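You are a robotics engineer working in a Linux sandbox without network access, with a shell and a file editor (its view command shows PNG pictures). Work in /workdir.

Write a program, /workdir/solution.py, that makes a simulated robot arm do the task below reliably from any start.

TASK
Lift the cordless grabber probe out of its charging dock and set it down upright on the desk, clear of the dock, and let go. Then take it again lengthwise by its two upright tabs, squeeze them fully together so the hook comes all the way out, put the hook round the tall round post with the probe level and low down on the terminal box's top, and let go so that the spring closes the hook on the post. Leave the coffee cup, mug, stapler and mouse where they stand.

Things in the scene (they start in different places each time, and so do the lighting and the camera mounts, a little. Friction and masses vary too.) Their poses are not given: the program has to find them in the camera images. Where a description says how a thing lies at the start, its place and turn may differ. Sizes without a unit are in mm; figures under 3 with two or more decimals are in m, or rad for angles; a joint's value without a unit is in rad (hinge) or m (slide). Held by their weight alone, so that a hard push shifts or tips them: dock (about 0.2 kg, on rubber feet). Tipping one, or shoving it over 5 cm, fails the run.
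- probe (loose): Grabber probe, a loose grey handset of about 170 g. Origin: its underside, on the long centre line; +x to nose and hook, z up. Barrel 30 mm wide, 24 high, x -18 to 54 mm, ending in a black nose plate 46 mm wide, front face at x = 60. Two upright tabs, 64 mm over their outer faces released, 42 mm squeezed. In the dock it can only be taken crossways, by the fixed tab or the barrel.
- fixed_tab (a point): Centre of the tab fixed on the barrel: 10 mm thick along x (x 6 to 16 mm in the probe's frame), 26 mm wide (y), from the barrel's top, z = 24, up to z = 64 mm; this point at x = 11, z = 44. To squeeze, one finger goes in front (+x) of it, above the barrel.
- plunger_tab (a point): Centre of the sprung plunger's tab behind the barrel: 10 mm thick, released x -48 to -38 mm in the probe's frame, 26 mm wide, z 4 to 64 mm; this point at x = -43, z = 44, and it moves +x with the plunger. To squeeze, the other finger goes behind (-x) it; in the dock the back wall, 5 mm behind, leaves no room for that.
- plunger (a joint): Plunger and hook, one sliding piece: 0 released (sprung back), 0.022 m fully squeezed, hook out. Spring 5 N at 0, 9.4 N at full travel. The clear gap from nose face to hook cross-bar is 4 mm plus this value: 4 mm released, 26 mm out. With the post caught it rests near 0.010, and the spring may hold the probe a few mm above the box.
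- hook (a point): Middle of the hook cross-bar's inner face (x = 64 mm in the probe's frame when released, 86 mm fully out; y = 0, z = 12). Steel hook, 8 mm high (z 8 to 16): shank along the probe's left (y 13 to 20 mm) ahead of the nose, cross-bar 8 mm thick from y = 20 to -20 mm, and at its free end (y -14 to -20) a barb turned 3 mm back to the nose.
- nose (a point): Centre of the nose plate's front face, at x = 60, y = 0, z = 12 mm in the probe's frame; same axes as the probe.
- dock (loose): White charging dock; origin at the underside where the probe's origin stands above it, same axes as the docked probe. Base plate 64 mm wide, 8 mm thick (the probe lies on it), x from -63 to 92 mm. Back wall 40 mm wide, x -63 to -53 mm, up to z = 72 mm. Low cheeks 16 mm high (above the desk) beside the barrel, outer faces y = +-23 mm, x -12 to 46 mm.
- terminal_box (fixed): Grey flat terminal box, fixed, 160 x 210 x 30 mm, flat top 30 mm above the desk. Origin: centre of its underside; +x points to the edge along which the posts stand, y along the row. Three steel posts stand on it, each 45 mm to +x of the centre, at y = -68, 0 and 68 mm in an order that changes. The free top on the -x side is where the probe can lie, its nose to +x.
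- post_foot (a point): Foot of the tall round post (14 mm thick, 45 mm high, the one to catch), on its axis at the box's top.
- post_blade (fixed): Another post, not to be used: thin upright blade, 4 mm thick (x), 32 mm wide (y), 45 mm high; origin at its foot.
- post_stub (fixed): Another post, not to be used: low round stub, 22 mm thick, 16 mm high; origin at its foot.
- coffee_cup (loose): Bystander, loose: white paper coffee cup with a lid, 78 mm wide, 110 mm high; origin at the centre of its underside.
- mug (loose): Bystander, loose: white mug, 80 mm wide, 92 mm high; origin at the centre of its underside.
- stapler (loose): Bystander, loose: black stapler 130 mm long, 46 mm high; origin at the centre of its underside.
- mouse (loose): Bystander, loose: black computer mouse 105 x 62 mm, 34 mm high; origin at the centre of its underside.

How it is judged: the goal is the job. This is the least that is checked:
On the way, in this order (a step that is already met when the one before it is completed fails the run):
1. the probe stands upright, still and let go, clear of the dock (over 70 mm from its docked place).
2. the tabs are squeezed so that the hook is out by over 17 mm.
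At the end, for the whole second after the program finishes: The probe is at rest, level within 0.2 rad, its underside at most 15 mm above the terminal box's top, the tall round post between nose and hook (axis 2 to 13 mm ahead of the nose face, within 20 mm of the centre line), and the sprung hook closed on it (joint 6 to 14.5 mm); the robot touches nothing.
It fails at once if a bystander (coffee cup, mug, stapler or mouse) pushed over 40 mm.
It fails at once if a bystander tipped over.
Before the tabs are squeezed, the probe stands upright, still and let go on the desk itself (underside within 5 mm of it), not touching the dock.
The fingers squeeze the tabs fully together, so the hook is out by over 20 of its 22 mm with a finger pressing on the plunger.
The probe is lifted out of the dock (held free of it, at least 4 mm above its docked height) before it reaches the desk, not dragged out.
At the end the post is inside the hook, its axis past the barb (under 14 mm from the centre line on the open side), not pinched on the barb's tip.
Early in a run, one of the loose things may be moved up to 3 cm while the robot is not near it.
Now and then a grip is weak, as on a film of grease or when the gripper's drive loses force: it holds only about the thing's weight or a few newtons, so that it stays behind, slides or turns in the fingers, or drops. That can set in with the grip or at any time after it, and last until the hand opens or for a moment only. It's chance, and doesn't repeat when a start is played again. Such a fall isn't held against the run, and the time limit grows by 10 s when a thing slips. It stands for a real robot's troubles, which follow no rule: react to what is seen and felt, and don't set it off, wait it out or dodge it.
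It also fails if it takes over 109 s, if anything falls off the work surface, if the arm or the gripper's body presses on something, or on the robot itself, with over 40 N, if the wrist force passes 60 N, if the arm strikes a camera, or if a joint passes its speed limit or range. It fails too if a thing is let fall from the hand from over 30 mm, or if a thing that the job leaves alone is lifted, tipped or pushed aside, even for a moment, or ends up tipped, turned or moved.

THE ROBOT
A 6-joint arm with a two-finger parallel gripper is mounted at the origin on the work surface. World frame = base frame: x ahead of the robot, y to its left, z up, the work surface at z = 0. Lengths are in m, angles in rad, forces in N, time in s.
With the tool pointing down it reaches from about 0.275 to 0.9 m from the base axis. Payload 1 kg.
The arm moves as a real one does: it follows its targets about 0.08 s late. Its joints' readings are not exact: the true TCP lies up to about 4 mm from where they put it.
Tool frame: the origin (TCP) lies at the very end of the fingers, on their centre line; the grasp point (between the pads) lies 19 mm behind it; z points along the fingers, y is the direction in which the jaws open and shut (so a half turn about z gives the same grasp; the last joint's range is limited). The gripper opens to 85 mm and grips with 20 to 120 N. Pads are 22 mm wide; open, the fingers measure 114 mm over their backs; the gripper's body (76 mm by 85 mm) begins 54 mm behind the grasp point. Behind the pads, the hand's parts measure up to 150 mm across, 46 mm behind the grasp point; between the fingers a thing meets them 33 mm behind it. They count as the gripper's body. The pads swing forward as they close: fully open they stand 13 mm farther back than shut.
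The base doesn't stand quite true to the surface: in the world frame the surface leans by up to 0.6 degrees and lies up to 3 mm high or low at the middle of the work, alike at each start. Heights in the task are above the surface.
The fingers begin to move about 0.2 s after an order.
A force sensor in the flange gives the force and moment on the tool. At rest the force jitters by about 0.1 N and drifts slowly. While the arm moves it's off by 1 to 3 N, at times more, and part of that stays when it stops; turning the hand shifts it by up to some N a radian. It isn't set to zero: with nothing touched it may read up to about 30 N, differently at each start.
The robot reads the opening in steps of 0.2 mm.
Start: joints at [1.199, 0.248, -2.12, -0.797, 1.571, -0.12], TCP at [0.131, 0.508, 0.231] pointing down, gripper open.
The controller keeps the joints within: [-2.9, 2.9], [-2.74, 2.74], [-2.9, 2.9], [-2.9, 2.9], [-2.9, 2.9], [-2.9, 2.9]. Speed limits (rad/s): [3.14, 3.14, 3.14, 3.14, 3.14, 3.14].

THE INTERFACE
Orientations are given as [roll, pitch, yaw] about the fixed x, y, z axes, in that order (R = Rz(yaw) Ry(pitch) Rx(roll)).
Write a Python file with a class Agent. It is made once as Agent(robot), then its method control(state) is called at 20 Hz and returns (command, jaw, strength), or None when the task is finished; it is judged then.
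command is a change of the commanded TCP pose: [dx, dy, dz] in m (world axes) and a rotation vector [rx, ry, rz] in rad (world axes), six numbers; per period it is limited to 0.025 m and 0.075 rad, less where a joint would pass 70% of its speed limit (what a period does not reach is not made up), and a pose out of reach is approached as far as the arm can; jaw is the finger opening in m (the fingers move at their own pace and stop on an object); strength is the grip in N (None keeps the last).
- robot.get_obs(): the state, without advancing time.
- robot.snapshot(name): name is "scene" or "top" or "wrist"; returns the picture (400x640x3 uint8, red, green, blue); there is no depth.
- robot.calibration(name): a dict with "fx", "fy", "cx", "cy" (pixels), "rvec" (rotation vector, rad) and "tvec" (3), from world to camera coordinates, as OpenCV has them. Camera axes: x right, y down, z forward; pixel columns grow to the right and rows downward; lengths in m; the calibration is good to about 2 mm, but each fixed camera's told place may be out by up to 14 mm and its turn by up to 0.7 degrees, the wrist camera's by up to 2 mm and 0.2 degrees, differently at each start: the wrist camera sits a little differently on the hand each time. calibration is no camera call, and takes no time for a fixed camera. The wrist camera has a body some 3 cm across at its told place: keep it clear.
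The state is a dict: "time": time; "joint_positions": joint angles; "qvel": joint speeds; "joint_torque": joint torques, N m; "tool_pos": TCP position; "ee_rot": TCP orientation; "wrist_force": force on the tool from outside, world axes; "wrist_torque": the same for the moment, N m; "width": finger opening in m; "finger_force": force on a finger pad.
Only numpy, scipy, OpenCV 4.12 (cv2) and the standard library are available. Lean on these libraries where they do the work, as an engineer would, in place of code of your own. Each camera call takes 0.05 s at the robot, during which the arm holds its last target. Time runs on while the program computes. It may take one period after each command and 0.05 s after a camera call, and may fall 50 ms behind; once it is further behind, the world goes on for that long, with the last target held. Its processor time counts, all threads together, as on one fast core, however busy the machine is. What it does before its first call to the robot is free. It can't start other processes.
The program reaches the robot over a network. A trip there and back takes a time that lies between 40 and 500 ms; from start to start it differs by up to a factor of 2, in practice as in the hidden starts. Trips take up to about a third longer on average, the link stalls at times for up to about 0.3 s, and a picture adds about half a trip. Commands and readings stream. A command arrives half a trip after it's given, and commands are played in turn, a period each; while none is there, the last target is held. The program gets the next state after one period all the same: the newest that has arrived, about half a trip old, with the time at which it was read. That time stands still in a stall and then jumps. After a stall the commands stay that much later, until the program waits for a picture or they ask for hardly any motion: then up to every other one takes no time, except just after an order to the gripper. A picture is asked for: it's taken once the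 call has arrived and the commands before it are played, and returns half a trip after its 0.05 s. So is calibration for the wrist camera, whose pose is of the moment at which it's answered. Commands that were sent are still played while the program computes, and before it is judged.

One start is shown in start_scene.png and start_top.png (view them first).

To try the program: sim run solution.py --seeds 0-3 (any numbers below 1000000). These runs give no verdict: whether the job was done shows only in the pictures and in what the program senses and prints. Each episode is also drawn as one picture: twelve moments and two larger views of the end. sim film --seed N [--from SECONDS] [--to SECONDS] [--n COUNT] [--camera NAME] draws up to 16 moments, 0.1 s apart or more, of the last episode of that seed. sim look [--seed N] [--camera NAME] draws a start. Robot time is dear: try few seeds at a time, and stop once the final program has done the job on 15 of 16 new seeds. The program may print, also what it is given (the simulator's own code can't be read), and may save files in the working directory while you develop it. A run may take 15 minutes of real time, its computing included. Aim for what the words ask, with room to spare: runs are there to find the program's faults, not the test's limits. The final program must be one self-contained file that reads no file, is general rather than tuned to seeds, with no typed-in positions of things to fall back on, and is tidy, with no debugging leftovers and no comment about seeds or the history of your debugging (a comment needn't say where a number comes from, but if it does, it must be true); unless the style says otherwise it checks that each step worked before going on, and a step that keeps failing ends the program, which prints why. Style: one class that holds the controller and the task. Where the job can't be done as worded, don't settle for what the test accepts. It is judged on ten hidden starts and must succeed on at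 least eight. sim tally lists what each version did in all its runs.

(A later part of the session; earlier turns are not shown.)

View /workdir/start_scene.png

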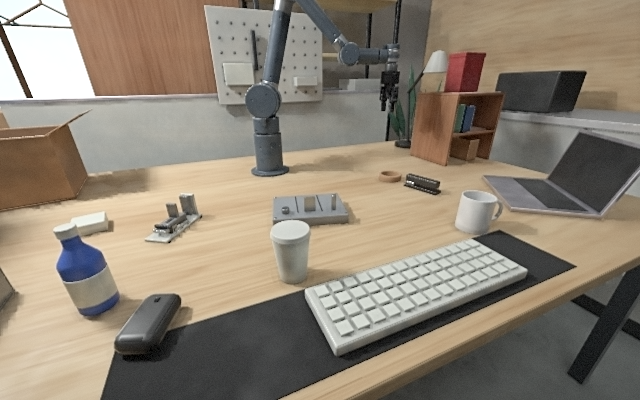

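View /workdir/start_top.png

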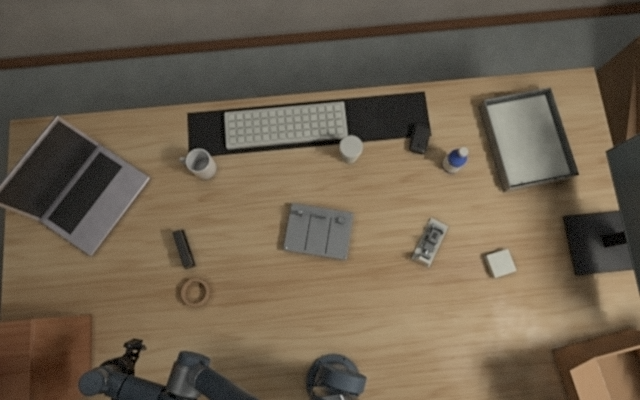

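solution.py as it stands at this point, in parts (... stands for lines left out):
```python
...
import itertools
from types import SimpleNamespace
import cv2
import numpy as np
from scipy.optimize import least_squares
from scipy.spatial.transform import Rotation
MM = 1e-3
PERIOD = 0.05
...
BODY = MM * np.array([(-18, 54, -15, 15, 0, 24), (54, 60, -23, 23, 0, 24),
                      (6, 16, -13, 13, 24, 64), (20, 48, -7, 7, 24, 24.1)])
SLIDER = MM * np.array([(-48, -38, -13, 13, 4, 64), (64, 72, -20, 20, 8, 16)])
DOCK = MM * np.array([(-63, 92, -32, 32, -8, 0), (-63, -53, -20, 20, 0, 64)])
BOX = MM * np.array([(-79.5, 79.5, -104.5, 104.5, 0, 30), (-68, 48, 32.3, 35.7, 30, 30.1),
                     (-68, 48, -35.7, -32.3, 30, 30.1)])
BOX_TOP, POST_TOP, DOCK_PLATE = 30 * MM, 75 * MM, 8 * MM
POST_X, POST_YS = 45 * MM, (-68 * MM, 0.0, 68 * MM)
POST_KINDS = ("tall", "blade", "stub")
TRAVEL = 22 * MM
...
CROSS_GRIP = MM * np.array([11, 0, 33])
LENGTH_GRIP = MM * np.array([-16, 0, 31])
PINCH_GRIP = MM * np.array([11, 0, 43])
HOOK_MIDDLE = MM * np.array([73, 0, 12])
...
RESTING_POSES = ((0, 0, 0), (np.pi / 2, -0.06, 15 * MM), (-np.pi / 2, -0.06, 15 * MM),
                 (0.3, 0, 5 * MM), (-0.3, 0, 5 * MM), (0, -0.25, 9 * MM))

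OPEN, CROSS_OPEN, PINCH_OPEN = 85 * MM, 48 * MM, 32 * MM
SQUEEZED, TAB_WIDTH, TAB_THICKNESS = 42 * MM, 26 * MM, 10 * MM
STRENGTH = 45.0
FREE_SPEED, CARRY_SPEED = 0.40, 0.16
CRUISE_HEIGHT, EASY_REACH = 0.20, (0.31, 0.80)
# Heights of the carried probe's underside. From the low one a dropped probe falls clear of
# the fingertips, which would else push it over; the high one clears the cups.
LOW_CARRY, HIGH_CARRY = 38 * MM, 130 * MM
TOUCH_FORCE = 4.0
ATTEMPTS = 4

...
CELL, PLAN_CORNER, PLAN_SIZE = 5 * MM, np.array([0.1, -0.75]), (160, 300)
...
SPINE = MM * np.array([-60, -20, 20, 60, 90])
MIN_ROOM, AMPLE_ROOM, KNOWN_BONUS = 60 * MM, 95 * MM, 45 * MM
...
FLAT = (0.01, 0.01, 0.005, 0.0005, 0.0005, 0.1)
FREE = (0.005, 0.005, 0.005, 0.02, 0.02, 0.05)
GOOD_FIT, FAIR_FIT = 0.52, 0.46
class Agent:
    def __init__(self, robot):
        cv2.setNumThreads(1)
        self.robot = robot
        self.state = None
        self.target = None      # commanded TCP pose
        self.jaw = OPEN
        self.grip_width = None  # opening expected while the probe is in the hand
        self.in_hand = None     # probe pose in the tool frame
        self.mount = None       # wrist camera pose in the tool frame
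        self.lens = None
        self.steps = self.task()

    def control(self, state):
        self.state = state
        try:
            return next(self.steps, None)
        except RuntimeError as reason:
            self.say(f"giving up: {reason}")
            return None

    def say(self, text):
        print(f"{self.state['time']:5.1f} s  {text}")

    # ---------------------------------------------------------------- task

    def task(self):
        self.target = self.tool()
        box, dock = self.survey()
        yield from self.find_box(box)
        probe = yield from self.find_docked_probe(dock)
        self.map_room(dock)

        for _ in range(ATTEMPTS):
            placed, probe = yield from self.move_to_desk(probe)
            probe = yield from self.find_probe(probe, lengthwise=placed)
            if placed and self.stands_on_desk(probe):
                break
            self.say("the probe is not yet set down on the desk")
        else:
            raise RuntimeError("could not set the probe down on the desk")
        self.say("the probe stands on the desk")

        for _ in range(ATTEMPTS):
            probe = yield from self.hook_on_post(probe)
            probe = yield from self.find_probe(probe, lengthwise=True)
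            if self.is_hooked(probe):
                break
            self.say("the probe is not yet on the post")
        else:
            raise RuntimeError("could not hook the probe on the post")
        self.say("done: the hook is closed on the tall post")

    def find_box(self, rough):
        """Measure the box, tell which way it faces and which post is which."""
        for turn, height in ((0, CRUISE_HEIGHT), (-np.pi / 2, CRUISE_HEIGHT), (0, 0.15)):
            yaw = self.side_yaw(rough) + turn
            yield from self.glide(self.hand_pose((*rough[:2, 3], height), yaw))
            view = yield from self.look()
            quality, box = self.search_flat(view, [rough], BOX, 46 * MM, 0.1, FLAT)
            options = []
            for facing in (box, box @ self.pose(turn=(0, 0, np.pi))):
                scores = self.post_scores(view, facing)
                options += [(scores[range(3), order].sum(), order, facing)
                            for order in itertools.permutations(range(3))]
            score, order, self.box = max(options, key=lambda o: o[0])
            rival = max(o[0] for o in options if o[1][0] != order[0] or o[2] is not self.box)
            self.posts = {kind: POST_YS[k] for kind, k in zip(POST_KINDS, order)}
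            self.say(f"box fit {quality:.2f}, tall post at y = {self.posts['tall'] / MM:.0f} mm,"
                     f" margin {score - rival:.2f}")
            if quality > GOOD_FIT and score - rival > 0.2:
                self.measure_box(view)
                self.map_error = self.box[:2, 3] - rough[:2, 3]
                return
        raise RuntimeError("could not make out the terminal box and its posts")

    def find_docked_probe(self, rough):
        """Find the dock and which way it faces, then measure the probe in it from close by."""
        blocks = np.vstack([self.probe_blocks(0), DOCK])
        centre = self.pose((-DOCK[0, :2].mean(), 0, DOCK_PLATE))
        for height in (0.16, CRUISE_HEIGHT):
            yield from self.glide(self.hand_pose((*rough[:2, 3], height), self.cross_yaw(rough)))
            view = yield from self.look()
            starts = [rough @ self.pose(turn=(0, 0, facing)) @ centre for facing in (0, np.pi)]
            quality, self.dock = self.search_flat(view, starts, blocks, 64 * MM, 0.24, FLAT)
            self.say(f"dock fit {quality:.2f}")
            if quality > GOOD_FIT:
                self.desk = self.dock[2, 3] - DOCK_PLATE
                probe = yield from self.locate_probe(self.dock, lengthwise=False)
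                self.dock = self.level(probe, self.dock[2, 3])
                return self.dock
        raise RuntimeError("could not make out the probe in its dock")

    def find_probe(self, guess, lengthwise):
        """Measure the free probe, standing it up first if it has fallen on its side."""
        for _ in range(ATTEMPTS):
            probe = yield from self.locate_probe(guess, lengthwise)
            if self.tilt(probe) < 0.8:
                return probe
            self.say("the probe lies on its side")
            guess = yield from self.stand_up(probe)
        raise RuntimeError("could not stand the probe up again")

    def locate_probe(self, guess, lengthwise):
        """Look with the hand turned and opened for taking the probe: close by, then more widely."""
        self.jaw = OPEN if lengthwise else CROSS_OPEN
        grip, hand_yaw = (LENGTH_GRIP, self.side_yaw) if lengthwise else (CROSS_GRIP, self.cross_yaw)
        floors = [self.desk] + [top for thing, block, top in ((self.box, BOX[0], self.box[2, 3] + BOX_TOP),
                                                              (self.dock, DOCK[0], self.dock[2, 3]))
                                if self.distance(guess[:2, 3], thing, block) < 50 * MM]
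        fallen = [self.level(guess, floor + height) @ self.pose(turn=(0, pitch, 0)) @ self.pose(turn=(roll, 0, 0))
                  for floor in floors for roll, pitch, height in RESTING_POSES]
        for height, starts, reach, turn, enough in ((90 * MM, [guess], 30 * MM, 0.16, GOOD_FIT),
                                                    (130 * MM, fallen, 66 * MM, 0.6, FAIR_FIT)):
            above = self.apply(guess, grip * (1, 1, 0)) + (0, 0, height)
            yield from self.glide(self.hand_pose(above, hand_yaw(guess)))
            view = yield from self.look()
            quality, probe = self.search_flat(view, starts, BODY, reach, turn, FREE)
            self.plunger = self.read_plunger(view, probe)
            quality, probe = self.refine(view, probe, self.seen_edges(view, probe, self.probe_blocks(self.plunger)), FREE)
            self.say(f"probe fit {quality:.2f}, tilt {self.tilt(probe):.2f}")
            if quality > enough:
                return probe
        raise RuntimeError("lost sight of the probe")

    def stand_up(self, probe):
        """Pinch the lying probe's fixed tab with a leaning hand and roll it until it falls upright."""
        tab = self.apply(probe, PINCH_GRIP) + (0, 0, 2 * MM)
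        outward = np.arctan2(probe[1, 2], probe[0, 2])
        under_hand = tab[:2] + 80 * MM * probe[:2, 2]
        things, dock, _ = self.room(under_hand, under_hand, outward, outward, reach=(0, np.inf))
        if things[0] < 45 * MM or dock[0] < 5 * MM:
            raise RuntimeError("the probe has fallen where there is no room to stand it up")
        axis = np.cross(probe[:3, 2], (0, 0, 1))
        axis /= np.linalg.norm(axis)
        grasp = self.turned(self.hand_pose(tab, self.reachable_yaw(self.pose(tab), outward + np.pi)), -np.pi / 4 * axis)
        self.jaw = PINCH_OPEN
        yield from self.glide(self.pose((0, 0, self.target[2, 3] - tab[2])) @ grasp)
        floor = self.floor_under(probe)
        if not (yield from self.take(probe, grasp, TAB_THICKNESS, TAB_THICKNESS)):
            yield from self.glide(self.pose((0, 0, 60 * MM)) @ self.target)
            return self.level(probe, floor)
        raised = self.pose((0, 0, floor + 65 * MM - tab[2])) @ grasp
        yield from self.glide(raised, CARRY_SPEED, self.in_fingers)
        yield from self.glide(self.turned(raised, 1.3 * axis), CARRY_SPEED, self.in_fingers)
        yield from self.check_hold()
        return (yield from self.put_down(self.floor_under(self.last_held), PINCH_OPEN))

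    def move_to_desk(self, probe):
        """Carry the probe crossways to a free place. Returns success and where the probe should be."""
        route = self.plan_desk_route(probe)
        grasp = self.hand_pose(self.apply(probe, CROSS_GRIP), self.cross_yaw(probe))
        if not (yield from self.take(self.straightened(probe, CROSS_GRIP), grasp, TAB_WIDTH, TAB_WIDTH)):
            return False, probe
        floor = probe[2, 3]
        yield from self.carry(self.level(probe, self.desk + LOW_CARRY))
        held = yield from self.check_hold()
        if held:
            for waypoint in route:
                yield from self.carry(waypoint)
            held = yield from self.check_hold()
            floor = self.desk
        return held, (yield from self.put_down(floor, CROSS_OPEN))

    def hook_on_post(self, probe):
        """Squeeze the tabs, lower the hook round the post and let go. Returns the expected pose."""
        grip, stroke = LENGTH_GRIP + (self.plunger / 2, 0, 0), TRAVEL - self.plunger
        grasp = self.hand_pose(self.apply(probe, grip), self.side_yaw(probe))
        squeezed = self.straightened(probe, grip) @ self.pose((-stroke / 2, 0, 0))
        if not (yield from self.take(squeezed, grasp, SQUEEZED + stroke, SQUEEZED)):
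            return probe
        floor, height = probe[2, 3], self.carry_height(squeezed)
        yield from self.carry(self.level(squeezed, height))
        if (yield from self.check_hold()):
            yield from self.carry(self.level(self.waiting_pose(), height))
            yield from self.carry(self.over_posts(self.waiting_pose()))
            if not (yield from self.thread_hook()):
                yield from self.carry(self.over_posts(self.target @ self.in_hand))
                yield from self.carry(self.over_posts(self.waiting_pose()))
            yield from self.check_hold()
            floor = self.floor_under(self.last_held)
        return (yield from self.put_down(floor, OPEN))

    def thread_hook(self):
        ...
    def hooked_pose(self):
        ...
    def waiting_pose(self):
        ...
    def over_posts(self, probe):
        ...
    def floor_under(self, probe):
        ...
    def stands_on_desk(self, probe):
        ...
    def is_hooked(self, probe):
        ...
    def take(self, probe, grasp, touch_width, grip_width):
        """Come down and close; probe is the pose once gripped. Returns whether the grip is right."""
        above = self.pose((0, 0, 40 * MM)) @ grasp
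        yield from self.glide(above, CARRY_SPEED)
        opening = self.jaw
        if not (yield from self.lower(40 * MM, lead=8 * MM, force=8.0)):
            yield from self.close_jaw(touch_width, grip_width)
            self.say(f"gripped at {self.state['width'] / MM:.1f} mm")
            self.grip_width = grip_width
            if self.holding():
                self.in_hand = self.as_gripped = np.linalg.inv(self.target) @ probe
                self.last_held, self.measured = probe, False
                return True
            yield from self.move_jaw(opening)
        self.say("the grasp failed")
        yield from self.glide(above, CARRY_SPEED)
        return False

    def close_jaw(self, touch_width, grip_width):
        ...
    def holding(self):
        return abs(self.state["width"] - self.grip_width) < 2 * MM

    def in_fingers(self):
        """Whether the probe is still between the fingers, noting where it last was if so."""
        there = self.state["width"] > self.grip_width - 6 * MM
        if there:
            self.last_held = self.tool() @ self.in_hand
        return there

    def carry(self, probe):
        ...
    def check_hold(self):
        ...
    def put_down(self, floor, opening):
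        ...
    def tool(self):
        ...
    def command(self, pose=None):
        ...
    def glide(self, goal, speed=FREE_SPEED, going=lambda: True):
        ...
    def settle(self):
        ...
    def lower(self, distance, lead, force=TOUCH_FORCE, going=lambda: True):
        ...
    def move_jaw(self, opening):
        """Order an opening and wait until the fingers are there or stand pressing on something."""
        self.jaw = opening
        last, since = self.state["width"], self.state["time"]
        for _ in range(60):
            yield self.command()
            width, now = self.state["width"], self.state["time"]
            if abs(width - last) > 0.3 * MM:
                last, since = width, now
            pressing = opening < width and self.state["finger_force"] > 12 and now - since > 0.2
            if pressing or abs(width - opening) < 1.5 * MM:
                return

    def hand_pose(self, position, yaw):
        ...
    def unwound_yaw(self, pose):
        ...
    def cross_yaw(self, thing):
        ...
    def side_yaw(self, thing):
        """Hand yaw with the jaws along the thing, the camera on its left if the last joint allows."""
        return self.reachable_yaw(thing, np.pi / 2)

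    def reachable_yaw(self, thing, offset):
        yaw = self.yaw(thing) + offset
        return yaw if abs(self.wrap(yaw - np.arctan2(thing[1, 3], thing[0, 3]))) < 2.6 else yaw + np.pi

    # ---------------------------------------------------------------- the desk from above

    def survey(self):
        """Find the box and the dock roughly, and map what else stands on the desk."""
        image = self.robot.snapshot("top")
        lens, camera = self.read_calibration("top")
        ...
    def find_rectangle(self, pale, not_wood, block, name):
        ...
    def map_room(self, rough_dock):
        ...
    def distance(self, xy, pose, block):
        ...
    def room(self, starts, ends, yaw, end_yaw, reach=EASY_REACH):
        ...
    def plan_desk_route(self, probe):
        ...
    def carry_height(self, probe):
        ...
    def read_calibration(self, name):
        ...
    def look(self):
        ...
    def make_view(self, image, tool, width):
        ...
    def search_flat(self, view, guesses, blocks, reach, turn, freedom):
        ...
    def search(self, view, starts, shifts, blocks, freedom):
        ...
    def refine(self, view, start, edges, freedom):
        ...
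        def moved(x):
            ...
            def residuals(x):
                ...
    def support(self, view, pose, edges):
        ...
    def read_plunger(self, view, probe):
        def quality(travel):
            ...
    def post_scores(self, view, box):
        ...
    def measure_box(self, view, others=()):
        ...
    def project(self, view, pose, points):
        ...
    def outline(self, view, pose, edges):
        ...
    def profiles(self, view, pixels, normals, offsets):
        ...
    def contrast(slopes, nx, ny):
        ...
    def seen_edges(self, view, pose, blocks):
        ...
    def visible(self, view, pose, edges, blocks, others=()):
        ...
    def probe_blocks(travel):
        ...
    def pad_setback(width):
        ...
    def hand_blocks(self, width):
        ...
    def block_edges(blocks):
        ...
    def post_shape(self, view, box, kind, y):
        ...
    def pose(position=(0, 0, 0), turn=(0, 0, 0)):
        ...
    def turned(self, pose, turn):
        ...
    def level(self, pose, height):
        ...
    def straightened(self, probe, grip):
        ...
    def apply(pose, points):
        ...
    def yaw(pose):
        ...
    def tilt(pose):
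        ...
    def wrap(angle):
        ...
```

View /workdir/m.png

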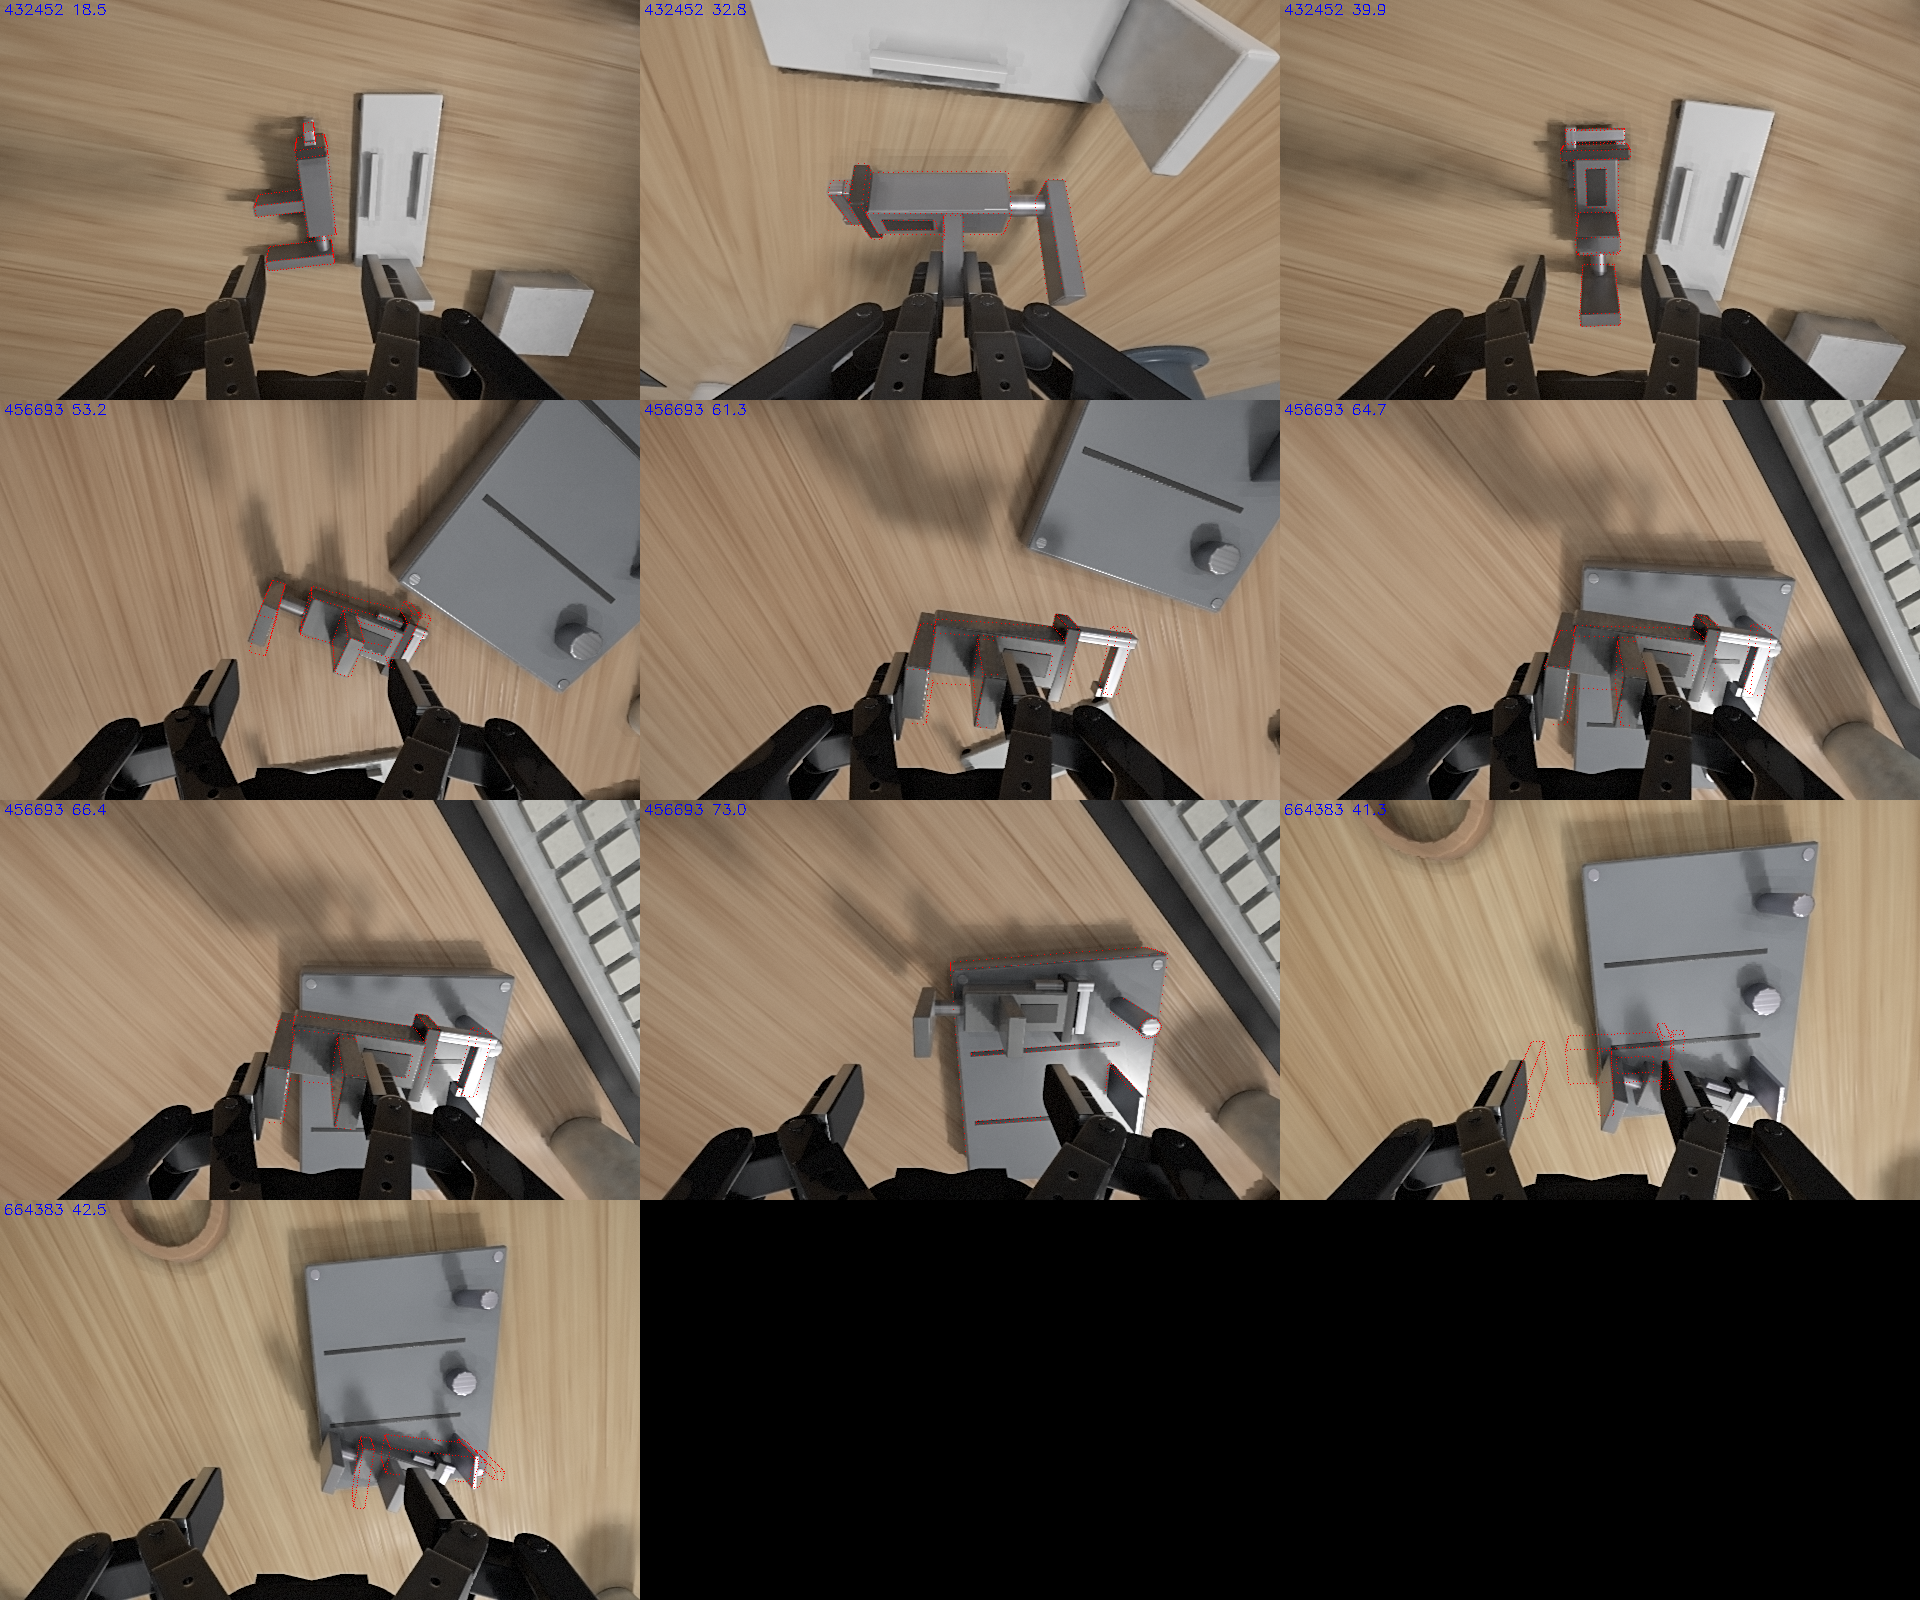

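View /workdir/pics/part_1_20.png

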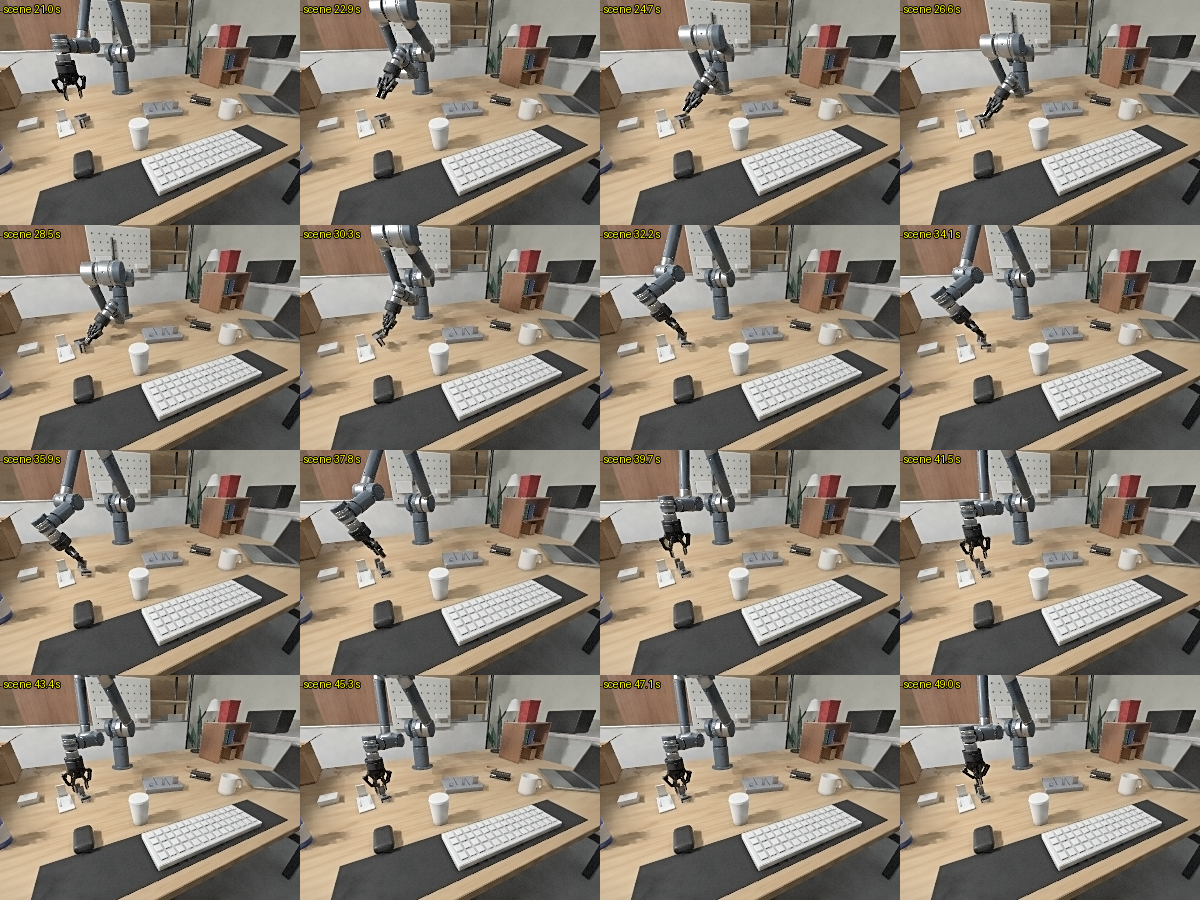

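```bash
cd /workdir; python3 - <<'E'
s=open('solution.py').read()
def rep(a,b):
    global s
    assert s.count(a)==1,(a,s.count(a))
    s=s.replace(a,b)
rep("""        probe = yield from self.find_docked_probe(dock)
        self.map_room(dock)
""","""        self.map_room(dock)
        probe = yield from self.find_docked_probe(dock)
""")
rep("yaw = self.side_yaw(rough) + turn","yaw = self.reachable_yaw(rough, offset)")
rep("for turn, height in ((0, CRUISE_HEIGHT), (-np.pi / 2, CRUISE_HEIGHT), (0, 0.15)):","for offset, height in ((np.pi / 2, CRUISE_HEIGHT), (0, CRUISE_HEIGHT), (np.pi / 2, 0.16)):")
rep("for height in (0.16, CRUISE_HEIGHT):","for height, reach, turn in ((0.16, 64 * MM, 0.3), (CRUISE_HEIGHT, 90 * MM, 0.8)):")
rep("blocks, 64 * MM, 0.24, FLAT)","blocks, reach, turn, FLAT)")
rep("probe = yield from self.locate_probe(self.dock, lengthwise=False)","probe = yield from self.find_probe(self.dock, lengthwise=False)")
a=s.index("    def find_probe(self"); b=s.index("    def stand_up(self")
s=s[:a]+'''    def find_probe(self, guess, lengthwise):
        """Measure the free probe from straight above it, standing it up first if it lies on its side."""
        for _ in range(2 * ATTEMPTS):
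            probe = yield from self.locate_probe(guess, lengthwise)
            if self.tilt(probe) > 0.8:
                self.say("the probe lies on its side")
                guess = yield from self.stand_up(probe)
            elif (np.linalg.norm(probe[:2, 3] - guess[:2, 3]) > 15 * MM
                  or abs(self.wrap(self.yaw(probe) - self.yaw(guess))) > 0.08):
                guess = probe
            else:
                return probe
        raise RuntimeError("could not get a steady sight of the probe standing upright")

    def locate_probe(self, guess, lengthwise):
        """Look with the hand turned and opened for taking the probe: close by, then more widely.

        For the wide look the hand draws back, so that the fingers hide less.
        """
        self.jaw = OPEN if lengthwise else CROSS_OPEN
        grip, yaw = (LENGTH_GRIP, self.side_yaw(guess)) if lengthwise else (CROSS_GRIP, self.cross_yaw(guess))
        hand = self.hand_pose(self.apply(guess, grip * (1, 1, 0)), yaw)
        floors = [self.desk]
        for thing, block, top in ((self.box, BOX[0], BOX_TOP), (self.dock, DOCK[0], 0)):
            if self.distance(guess[:2, 3], thing, block) < 60 * MM:
                floors.append(thing[2, 3] + top)
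        fallen = [self.level(guess, floor + height) @ self.pose(turn=(0, pitch, 0)) @ self.pose(turn=(roll, 0, 0))
                  for floor in floors for roll, pitch, height in RESTING_POSES]
        for offset, starts, reach, turn, enough in (((0, 0, -90), [guess], 30 * MM, 0.25, GOOD_FIT),
                                                    ((-50, 0, -135), fallen, 72 * MM, 0.7, FAIR_FIT)):
            yield from self.glide(hand @ self.pose(MM * np.array(offset)))
            view = yield from self.look()
            _, probe = self.search_flat(view, starts, BODY, reach, turn, FREE)
            self.plunger = self.read_plunger(view, probe)
            edges = self.seen_edges(view, probe, self.probe_blocks(self.plunger))
            quality, probe = self.refine(view, probe, edges, FREE)
            self.say(f"probe fit {quality:.2f}, tilt {self.tilt(probe):.2f}")
            if quality > enough:
                return probe
        raise RuntimeError("lost sight of the probe")

'''+s[b:]
rep("""            held = yield from self.check_hold()
            floor = self.desk
""","""            yield from self.check_hold()
            held, floor = self.in_fingers(), self.desk
""")
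rep("""        return abs(self.state["width"] - self.grip_width) < 2 * MM
""",'''        """Whether the fingers press firmly at the opening that the grip should have."""
        return abs(self.state["width"] - self.grip_width) < 1.8 * MM and self.state["finger_force"] > STRENGTH / 3
''')
rep("""        if there:
            self.last_held""","""        if there and self.state["finger_force"] > 1:
            self.last_held""")
rep("noting where it last was if so","noting where it was last felt")
rep("""self.state["finger_force"] > 12 and now - since > 0.2""","""self.state["finger_force"] > 1 and now - since > 0.25""")
rep('''        """Hand yaw with the jaws along the thing, the camera on its left if the last joint allows."""
        return self.reachable_yaw(thing, np.pi / 2)

    def reachable_yaw(self, thing, offset):
        yaw = self.yaw(thing) + offset
        return yaw if abs(self.wrap(yaw - np.arctan2(thing[1, 3], thing[0, 3]))) < 2.6 else yaw + np.pi
''','''        """Hand yaw with the jaws along the thing, the camera on its left if the last joint allows
        that both here and at the post."""
        left, right = (max(self.twist(pose, offset) for pose in (thing, self.waiting_pose()))
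                       for offset in (np.pi / 2, -np.pi / 2))
        return self.yaw(thing) + (np.pi / 2 if left < max(MAX_TWIST, right) else -np.pi / 2)

    def reachable_yaw(self, thing, offset):
        return self.yaw(thing) + offset + (0 if self.twist(thing, offset) < MAX_TWIST else np.pi)

    def twist(self, thing, offset):
        """About how far the last joint is turned with the hand at this yaw to the thing."""
        return abs(self.wrap(self.yaw(thing) + offset - np.arctan2(thing[1, 3], thing[0, 3])))
''')
rep("CRUISE_HEIGHT, EASY_REACH = 0.20, (0.31, 0.80)","CRUISE_HEIGHT, EASY_REACH, MAX_TWIST = 0.20, (0.31, 0.80), 2.55")
rep("""self.say(f"gripped at {self.state['width'] / MM:.1f} mm")""","""self.say(f"gripped at {self.state['width'] / MM:.1f} mm with {self.state['finger_force']:.0f} N")""")
rep("""        self.say("the grasp failed")
        yield from self.glide(above, CARRY_SPEED)
""","""        self.say("the grasp failed")
        yield from self.glide(self.pose((0, 0, 15 * MM)) @ above, CARRY_SPEED)
""")
rep("""            yield from self.glide(self.pose((0, 0, 60 * MM)) @ self.target)
""","""            yield from self.glide(self.pose((0, 0, 50 * MM)) @ self.target)
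""")
a=s.index("        self.state = None"); b=s.index("        self.steps = self.task()")
s=s[:a]+'''        self.state = None
        self.target = None        # commanded TCP pose
        self.jaw = OPEN           # commanded opening

        self.lens = None          # wrist camera matrix
        self.mount = None         # wrist camera pose in the tool frame
        self.view = None          # latest wrist picture

        self.occupied = None      # plan view: cells on which something stands
        self.room_map = None      # plan view: distance to those cells
        self.map_error = None     # what to add to a place in the plan view to get the true one
        self.desk = None          # height of the desk
        self.box = None
        self.posts = None         # y of each kind of post in the box's frame
        self.dock = None          # pose of the probe as it was docked
        self.plunger = 0.0        # plunger travel last seen on the free probe

        self.grip_width = None    # opening expected while the probe is in the hand
        self.as_gripped = None    # probe pose in the tool frame when the fingers closed
        self.in_hand = None       # the same, as last measured
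        self.measured = False     # whether the latest look confirmed in_hand
        self.last_held = None     # where the probe was last felt between the fingers
'''+s[b:]
open('solution.py','w').write(s)
E
sed -n 1,420p solution.py
```

```text
"""Take the grabber probe from its dock, stand it on the desk, and hook it on the tall post.

The top camera gives rough places and a map of the free desk. Every pose that the hand
acts on comes from fitting an edge model to a wrist picture. The task is a generator that
yields one command per period. Poses are 4x4 matrices in the world frame.
"""
import itertools
from types import SimpleNamespace

import cv2
import numpy as np
from scipy.optimize import least_squares
from scipy.spatial.transform import Rotation

MM = 1e-3
PERIOD = 0.05

# Shapes, as blocks (x0, x1, y0, y1, z0, z1). Very thin blocks are dark markings.
# The dock is given in the frame of the docked probe.
BODY = MM * np.array([(-18, 54, -15, 15, 0, 24), (54, 60, -23, 23, 0, 24),
                      (6, 16, -13, 13, 24, 64), (20, 48, -7, 7, 24, 24.1)])
SLIDER = MM * np.array([(-48, -38, -13, 13, 4, 64), (64, 72, -20, 20, 8, 16)])
DOCK = MM * np.array([(-63, 92, -32, 32, -8, 0), (-63, -53, -20, 20, 0, 64)])
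BOX = MM * np.array([(-79.5, 79.5, -104.5, 104.5, 0, 30), (-68, 48, 32.3, 35.7, 30, 30.1),
                     (-68, 48, -35.7, -32.3, 30, 30.1)])
BOX_TOP, POST_TOP, DOCK_PLATE = 30 * MM, 75 * MM, 8 * MM
POST_X, POST_YS = 45 * MM, (-68 * MM, 0.0, 68 * MM)
POST_KINDS = ("tall", "blade", "stub")
TRAVEL = 22 * MM

# Points in the probe's frame.
CROSS_GRIP = MM * np.array([11, 0, 33])
LENGTH_GRIP = MM * np.array([-16, 0, 31])
PINCH_GRIP = MM * np.array([11, 0, 43])
HOOK_MIDDLE = MM * np.array([73, 0, 12])

# Ways in which a dropped probe comes to rest: roll, pitch and its origin's height.
RESTING_POSES = ((0, 0, 0), (np.pi / 2, -0.06, 15 * MM), (-np.pi / 2, -0.06, 15 * MM),
                 (0.3, 0, 5 * MM), (-0.3, 0, 5 * MM), (0, -0.25, 9 * MM))

OPEN, CROSS_OPEN, PINCH_OPEN = 85 * MM, 48 * MM, 32 * MM
SQUEEZED, TAB_WIDTH, TAB_THICKNESS = 42 * MM, 26 * MM, 10 * MM
STRENGTH = 45.0
FREE_SPEED, CARRY_SPEED = 0.40, 0.16
CRUISE_HEIGHT, EASY_REACH, MAX_TWIST = 0.20, (0.31, 0.80), 2.55
# Heights of the carried probe's underside. From the low one a dropped probe falls clear of
# the fingertips, which would else push it over; the high one clears the cups.
LOW_CARRY, HIGH_CARRY = 38 * MM, 130 * MM
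TOUCH_FORCE = 4.0
ATTEMPTS = 4

# The plan view of the desk: cell size, corner and number of cells along x and y.
CELL, PLAN_CORNER, PLAN_SIZE = 5 * MM, np.array([0.1, -0.75]), (160, 300)

# Room is measured from points along the probe's centre line. The dock and the box are
# measured closely, so they count as further away than things seen only from the top.
SPINE = MM * np.array([-60, -20, 20, 60, 90])
MIN_ROOM, AMPLE_ROOM, KNOWN_BONUS = 60 * MM, 95 * MM, 45 * MM

# How far a fit may stray from its start: shifts along, and turns about, the thing's axes.
FLAT = (0.01, 0.01, 0.005, 0.0005, 0.0005, 0.1)
FREE = (0.005, 0.005, 0.005, 0.02, 0.02, 0.05)
GOOD_FIT, FAIR_FIT = 0.52, 0.46


class Agent:
    def __init__(self, robot):
        cv2.setNumThreads(1)
        self.robot = robot
        self.state = None
        self.target = None        # commanded TCP pose
        self.jaw = OPEN           # commanded opening

        self.lens = None          # wrist camera matrix
        self.mount = None         # wrist camera pose in the tool frame
        self.view = None          # latest wrist picture

        self.occupied = None      # plan view: cells on which something stands
        self.room_map = None      # plan view: distance to those cells
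        self.map_error = None     # what to add to a place in the plan view to get the true one
        self.desk = None          # height of the desk
        self.box = None
        self.posts = None         # y of each kind of post in the box's frame
        self.dock = None          # pose of the probe as it was docked
        self.plunger = 0.0        # plunger travel last seen on the free probe

        self.grip_width = None    # opening expected while the probe is in the hand
        self.as_gripped = None    # probe pose in the tool frame when the fingers closed
        self.in_hand = None       # the same, as last measured
        self.measured = False     # whether the latest look confirmed in_hand
        self.last_held = None     # where the probe was last felt between the fingers
        self.steps = self.task()

    def control(self, state):
        self.state = state
        try:
            return next(self.steps, None)
        except RuntimeError as reason:
            self.say(f"giving up: {reason}")
            return None

    def say(self, text):
        print(f"{self.state['time']:5.1f} s  {text}")

    # ---------------------------------------------------------------- task

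    def task(self):
        self.target = self.tool()
        box, dock = self.survey()
        yield from self.find_box(box)
        self.map_room(dock)
        probe = yield from self.find_docked_probe(dock)

        for _ in range(ATTEMPTS):
            placed, probe = yield from self.move_to_desk(probe)
            probe = yield from self.find_probe(probe, lengthwise=placed)
            if placed and self.stands_on_desk(probe):
                break
            self.say("the probe is not yet set down on the desk")
        else:
            raise RuntimeError("could not set the probe down on the desk")
        self.say("the probe stands on the desk")

        for _ in range(ATTEMPTS):
            probe = yield from self.hook_on_post(probe)
            probe = yield from self.find_probe(probe, lengthwise=True)
            if self.is_hooked(probe):
                break
            self.say("the probe is not yet on the post")
        else:
            raise RuntimeError("could not hook the probe on the post")
        self.say("done: the hook is closed on the tall post")

    def find_box(self, rough):
        """Measure the box, tell which way it faces and which post is which."""
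        for offset, height in ((np.pi / 2, CRUISE_HEIGHT), (0, CRUISE_HEIGHT), (np.pi / 2, 0.16)):
            yaw = self.reachable_yaw(rough, offset)
            yield from self.glide(self.hand_pose((*rough[:2, 3], height), yaw))
            view = yield from self.look()
            quality, box = self.search_flat(view, [rough], BOX, 46 * MM, 0.1, FLAT)
            options = []
            for facing in (box, box @ self.pose(turn=(0, 0, np.pi))):
                scores = self.post_scores(view, facing)
                options += [(scores[range(3), order].sum(), order, facing)
                            for order in itertools.permutations(range(3))]
            score, order, self.box = max(options, key=lambda o: o[0])
            rival = max(o[0] for o in options if o[1][0] != order[0] or o[2] is not self.box)
            self.posts = {kind: POST_YS[k] for kind, k in zip(POST_KINDS, order)}
            self.say(f"box fit {quality:.2f}, tall post at y = {self.posts['tall'] / MM:.0f} mm,"
                     f" margin {score - rival:.2f}")
            if quality > GOOD_FIT and score - rival > 0.2:
                self.measure_box(view)
                self.map_error = self.box[:2, 3] - rough[:2, 3]
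                return
        raise RuntimeError("could not make out the terminal box and its posts")

    def find_docked_probe(self, rough):
        """Find the dock and which way it faces, then measure the probe in it from close by."""
        blocks = np.vstack([self.probe_blocks(0), DOCK])
        centre = self.pose((-DOCK[0, :2].mean(), 0, DOCK_PLATE))
        for height, reach, turn in ((0.16, 64 * MM, 0.3), (CRUISE_HEIGHT, 90 * MM, 0.8)):
            yield from self.glide(self.hand_pose((*rough[:2, 3], height), self.cross_yaw(rough)))
            view = yield from self.look()
            starts = [rough @ self.pose(turn=(0, 0, facing)) @ centre for facing in (0, np.pi)]
            quality, self.dock = self.search_flat(view, starts, blocks, reach, turn, FLAT)
            self.say(f"dock fit {quality:.2f}")
            if quality > GOOD_FIT:
                self.desk = self.dock[2, 3] - DOCK_PLATE
                probe = yield from self.find_probe(self.dock, lengthwise=False)
                self.dock = self.level(probe, self.dock[2, 3])
                return self.dock
        raise RuntimeError("could not make out the probe in its dock")

    def find_probe(self, guess, lengthwise):
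        """Measure the free probe from straight above it, standing it up first if it lies on its side."""
        for _ in range(2 * ATTEMPTS):
            probe = yield from self.locate_probe(guess, lengthwise)
            if self.tilt(probe) > 0.8:
                self.say("the probe lies on its side")
                guess = yield from self.stand_up(probe)
            elif (np.linalg.norm(probe[:2, 3] - guess[:2, 3]) > 15 * MM
                  or abs(self.wrap(self.yaw(probe) - self.yaw(guess))) > 0.08):
                guess = probe
            else:
                return probe
        raise RuntimeError("could not get a steady sight of the probe standing upright")

    def locate_probe(self, guess, lengthwise):
        """Look with the hand turned and opened for taking the probe: close by, then more widely.

        For the wide look the hand draws back, so that the fingers hide less.
        """
        self.jaw = OPEN if lengthwise else CROSS_OPEN
        grip, yaw = (LENGTH_GRIP, self.side_yaw(guess)) if lengthwise else (CROSS_GRIP, self.cross_yaw(guess))
        hand = self.hand_pose(self.apply(guess, grip * (1, 1, 0)), yaw)
        floors = [self.desk]
        for thing, block, top in ((self.box, BOX[0], BOX_TOP), (self.dock, DOCK[0], 0)):
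            if self.distance(guess[:2, 3], thing, block) < 60 * MM:
                floors.append(thing[2, 3] + top)
        fallen = [self.level(guess, floor + height) @ self.pose(turn=(0, pitch, 0)) @ self.pose(turn=(roll, 0, 0))
                  for floor in floors for roll, pitch, height in RESTING_POSES]
        for offset, starts, reach, turn, enough in (((0, 0, -90), [guess], 30 * MM, 0.25, GOOD_FIT),
                                                    ((-50, 0, -135), fallen, 72 * MM, 0.7, FAIR_FIT)):
            yield from self.glide(hand @ self.pose(MM * np.array(offset)))
            view = yield from self.look()
            _, probe = self.search_flat(view, starts, BODY, reach, turn, FREE)
            self.plunger = self.read_plunger(view, probe)
            edges = self.seen_edges(view, probe, self.probe_blocks(self.plunger))
            quality, probe = self.refine(view, probe, edges, FREE)
            self.say(f"probe fit {quality:.2f}, tilt {self.tilt(probe):.2f}")
            if quality > enough:
                return probe
        raise RuntimeError("lost sight of the probe")

    def stand_up(self, probe):
        """Pinch the lying probe's fixed tab with a leaning hand and roll it until it falls upright."""
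        tab = self.apply(probe, PINCH_GRIP) + (0, 0, 2 * MM)
        outward = np.arctan2(probe[1, 2], probe[0, 2])
        under_hand = tab[:2] + 80 * MM * probe[:2, 2]
        things, dock, _ = self.room(under_hand, under_hand, outward, outward, reach=(0, np.inf))
        if things[0] < 45 * MM or dock[0] < 5 * MM:
            raise RuntimeError("the probe has fallen where there is no room to stand it up")
        axis = np.cross(probe[:3, 2], (0, 0, 1))
        axis /= np.linalg.norm(axis)
        grasp = self.turned(self.hand_pose(tab, self.reachable_yaw(self.pose(tab), outward + np.pi)), -np.pi / 4 * axis)
        self.jaw = PINCH_OPEN
        yield from self.glide(self.pose((0, 0, self.target[2, 3] - tab[2])) @ grasp)
        floor = self.floor_under(probe)
        if not (yield from self.take(probe, grasp, TAB_THICKNESS, TAB_THICKNESS)):
            yield from self.glide(self.pose((0, 0, 50 * MM)) @ self.target)
            return self.level(probe, floor)
        raised = self.pose((0, 0, floor + 65 * MM - tab[2])) @ grasp
        yield from self.glide(raised, CARRY_SPEED, self.in_fingers)
        yield from self.glide(self.turned(raised, 1.3 * axis), CARRY_SPEED, self.in_fingers)
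        yield from self.check_hold()
        return (yield from self.put_down(self.floor_under(self.last_held), PINCH_OPEN))

    def move_to_desk(self, probe):
        """Carry the probe crossways to a free place. Returns success and where the probe should be."""
        route = self.plan_desk_route(probe)
        grasp = self.hand_pose(self.apply(probe, CROSS_GRIP), self.cross_yaw(probe))
        if not (yield from self.take(self.straightened(probe, CROSS_GRIP), grasp, TAB_WIDTH, TAB_WIDTH)):
            return False, probe
        floor = probe[2, 3]
        yield from self.carry(self.level(probe, self.desk + LOW_CARRY))
        held = yield from self.check_hold()
        if held:
            for waypoint in route:
                yield from self.carry(waypoint)
            yield from self.check_hold()
            held, floor = self.in_fingers(), self.desk
        return held, (yield from self.put_down(floor, CROSS_OPEN))

    def hook_on_post(self, probe):
        """Squeeze the tabs, lower the hook round the post and let go. Returns the expected pose."""
        grip, stroke = LENGTH_GRIP + (self.plunger / 2, 0, 0), TRAVEL - self.plunger
        grasp = self.hand_pose(self.apply(probe, grip), self.side_yaw(probe))
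        squeezed = self.straightened(probe, grip) @ self.pose((-stroke / 2, 0, 0))
        if not (yield from self.take(squeezed, grasp, SQUEEZED + stroke, SQUEEZED)):
            return probe
        floor, height = probe[2, 3], self.carry_height(squeezed)
        yield from self.carry(self.level(squeezed, height))
        if (yield from self.check_hold()):
            yield from self.carry(self.level(self.waiting_pose(), height))
            yield from self.carry(self.over_posts(self.waiting_pose()))
            if not (yield from self.thread_hook()):
                yield from self.carry(self.over_posts(self.target @ self.in_hand))
                yield from self.carry(self.over_posts(self.waiting_pose()))
            yield from self.check_hold()
            floor = self.floor_under(self.last_held)
        return (yield from self.put_down(floor, OPEN))

    def thread_hook(self):
        """Line the hook up over the post and lower it until the probe is just above the box."""
        for _ in range(ATTEMPTS):
            if not (yield from self.check_hold()):
                return False
            probe = self.view.tool @ self.in_hand
            self.measure_box(self.view, [(probe, self.probe_blocks(TRAVEL))])
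            miss = self.apply(self.hooked_pose(), HOOK_MIDDLE) - self.apply(probe, HOOK_MIDDLE)
            self.say(f"hook to post {np.round(miss / MM, 1)} mm")
            yield from self.glide(self.pose((*miss[:2], 0)) @ self.target, CARRY_SPEED)
            if np.hypot(*miss[:2]) < 2.5 * MM:
                end = self.target[2, 3] + miss[2] + 6 * MM
                blocked = yield from self.lower(self.target[2, 3] - end, lead=5 * MM, going=self.in_fingers)
                return not (blocked and self.target[2, 3] > end + 25 * MM)
        return False

    def hooked_pose(self):
        """The squeezed probe lying on the box with the tall post in the middle of its hook."""
        return self.box @ self.pose((POST_X - HOOK_MIDDLE[0], self.posts["tall"], BOX_TOP))

    def waiting_pose(self):
        """Just short of the post, where the probe can be put down on the box if need be."""
        return self.hooked_pose() @ self.pose((-35 * MM, 0, 0))

    def over_posts(self, probe):
        return self.level(probe, self.box[2, 3] + POST_TOP + 6 * MM)

    def floor_under(self, probe):
        x, y, _ = self.apply(np.linalg.inv(self.box), self.apply(probe, CROSS_GRIP))
        return self.box[2, 3] + BOX_TOP if abs(x) < BOX[0, 1] and abs(y) < BOX[0, 3] else self.desk

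    def stands_on_desk(self, probe):
        from_dock = self.room(probe[:2, 3], probe[:2, 3], self.yaw(probe), self.yaw(probe))[1][0]
        return from_dock > 45 * MM and abs(probe[2, 3] - self.desk) < 6 * MM and self.tilt(probe) < 0.1

    def is_hooked(self, probe):
        if np.linalg.norm(probe[:3, 3] - self.hooked_pose()[:3, 3]) > 30 * MM:
            return False
        self.measure_box(self.view, [(probe, self.probe_blocks(self.plunger))])
        post = self.apply(np.linalg.inv(probe) @ self.box, np.array([POST_X, self.posts["tall"], BOX_TOP]))
        self.say(f"post at {np.round(post / MM, 1)} mm in the probe's frame, plunger at {self.plunger / MM:.0f} mm")
        x, y, z = post / MM
        return 62 < x < 73 and abs(y) < 11 and abs(z) < 10 and 6 < self.plunger / MM < 14 and self.tilt(probe) < 0.15

    # ---------------------------------------------------------------- handling

    def take(self, probe, grasp, touch_width, grip_width):
        """Come down and close; probe is the pose once gripped. Returns whether the grip is right."""
        above = self.pose((0, 0, 40 * MM)) @ grasp
        yield from self.glide(above, CARRY_SPEED)
        opening = self.jaw
        if not (yield from self.lower(40 * MM, lead=8 * MM, force=8.0)):
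            yield from self.close_jaw(touch_width, grip_width)
            self.say(f"gripped at {self.state['width'] / MM:.1f} mm with {self.state['finger_force']:.0f} N")
            self.grip_width = grip_width
            if self.holding():
                self.in_hand = self.as_gripped = np.linalg.inv(self.target) @ probe
                self.last_held, self.measured = probe, False
                return True
            yield from self.move_jaw(opening)
        self.say("the grasp failed")
        yield from self.glide(self.pose((0, 0, 15 * MM)) @ above, CARRY_SPEED)
        return False

    def close_jaw(self, touch_width, grip_width):
        """The pads swing forward as they squeeze, so the hand rises by as much, 3 periods behind."""
        widths = np.arange(self.jaw, grip_width - 10 * MM, -3 * MM)
        squeeze = np.clip(np.r_[[self.jaw] * 3, widths], grip_width, touch_width)
        start = self.target
        for self.jaw, width in zip(widths, squeeze):
            yield self.command(self.pose((0, 0, self.pad_setback(touch_width) - self.pad_setback(width))) @ start)
        yield from self.move_jaw(0.0)

    def holding(self):
        """Whether the fingers press firmly at the opening that the grip should have."""
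        return abs(self.state["width"] - self.grip_width) < 1.8 * MM and self.state["finger_force"] > STRENGTH / 3

    def in_fingers(self):
        """Whether the probe is still between the fingers, noting where it was last felt."""
        there = self.state["width"] > self.grip_width - 6 * MM
        if there and self.state["finger_force"] > 1:
            self.last_held = self.tool() @ self.in_hand
        return there

    def carry(self, probe):
        """Move the held probe to a pose, stopping short if it is dropped."""
        yaw = self.yaw(probe) + self.yaw(self.target) - self.yaw(self.target @ self.in_hand)
        hand = self.hand_pose(probe[:3, 3], yaw)
        hand[:3, 3] -= hand[:3, :3] @ self.in_hand[:3, 3]
        if np.abs(hand - self.target).max() > 0.5 * MM:
            yield from self.glide(hand, CARRY_SPEED, self.in_fingers)

    def check_hold(self):
        """Measure the probe in the hand. True if it still sits about as it was gripped."""
        self.measured = False
        view = (yield from self.look()) if self.in_fingers() else None
        if view is None or not self.in_fingers():
            return False
        gripped = view.tool @ self.as_gripped
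        pads = view.tool @ self.pose((0, 0, -19 * MM))
        starts = [pads @ self.pose(turn=(0, a, 0)) @ np.linalg.inv(pads) @ gripped for a in np.arange(-0.3, 0.31, 0.06)]
        shifts = MM * np.array(list(itertools.product(range(-6, 7, 2), np.arange(-3, 4, 1.5), range(-6, 32, 2))))
        travel = np.clip(SQUEEZED + TRAVEL - self.state["width"], 0, TRAVEL) if self.grip_width == SQUEEZED else 0
        quality, probe = self.search(view, starts, shifts @ view.tool[:3, :3].T, self.probe_blocks(travel), FREE)
        slid = np.linalg.norm(self.apply(probe, CROSS_GRIP) - self.apply(gripped, CROSS_GRIP))
        self.say(f"in hand: fit {quality:.2f}, off by {slid / MM:.1f} mm, tilt {self.tilt(probe):.2f},"
                 f" opening {self.state['width'] / MM:.1f} mm")
        if quality > FAIR_FIT:
            self.in_hand, self.measured = np.linalg.inv(view.tool) @ probe, True
        return self.measured and self.holding() and slid < 9 * MM and self.tilt(probe) < 0.15

    def put_down(self, floor, opening):
        """Lower the probe until it touches, let go and rise. Returns where the probe should be."""
        if self.in_fingers():
            probe = self.target @ self.in_hand
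            underside = MM * np.array([(-18, 15, 0), (-18, -15, 0), (60, 23, 0), (60, -23, 0)])
            gaps = self.apply(probe, underside)[:, 2] - floor
            plunge = gaps.min() - (8 * MM if self.measured else 35 * MM)
            if plunge > 2 * MM:
                yield from self.glide(self.pose((0, 0, -plunge)) @ self.target, CARRY_SPEED)
            rest = (self.target @ self.in_hand)[2, 3] - floor
            touched = yield from self.lower(rest + 8 * MM, lead=3 * MM, going=self.in_fingers)
            self.say(f"{'touched' if touched else 'no touch'} at {((self.target @ self.in_hand)[2, 3] - floor) / MM:.1f} mm")
        if self.in_fingers():
            for self.jaw in np.arange(self.state["width"], opening, 3 * MM):
                yield self.command()
            yield from self.move_jaw(opening)
        else:
            self.say("the probe has dropped")
        rise = max(0.0, floor + 90 * MM - self.target[2, 3])
        yield from self.glide(self.pose((0, 0, rise)) @ self.target, 0.2)
        return self.level(self.last_held, floor)

    # ---------------------------------------------------------------- motion

    def tool(self):
        return self.pose(self.state["tool_pos"], Rotation.from_euler("xyz", self.state["ee_rot"]).as_rotvec())

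    def command(self, pose=None):
        """One period's command, which takes the target to the pose."""
        if pose is None:
            return np.zeros(6), self.jaw, STRENGTH
        turn = Rotation.from_matrix(pose[:3, :3] @ self.target[:3, :3].T).as_rotvec()
        shift = pose[:3, 3] - self.target[:3, 3]
        self.target = pose
        return np.r_[shift, turn], self.jaw, STRENGTH

    def glide(self, goal, speed=FREE_SPEED, going=lambda: True):
```

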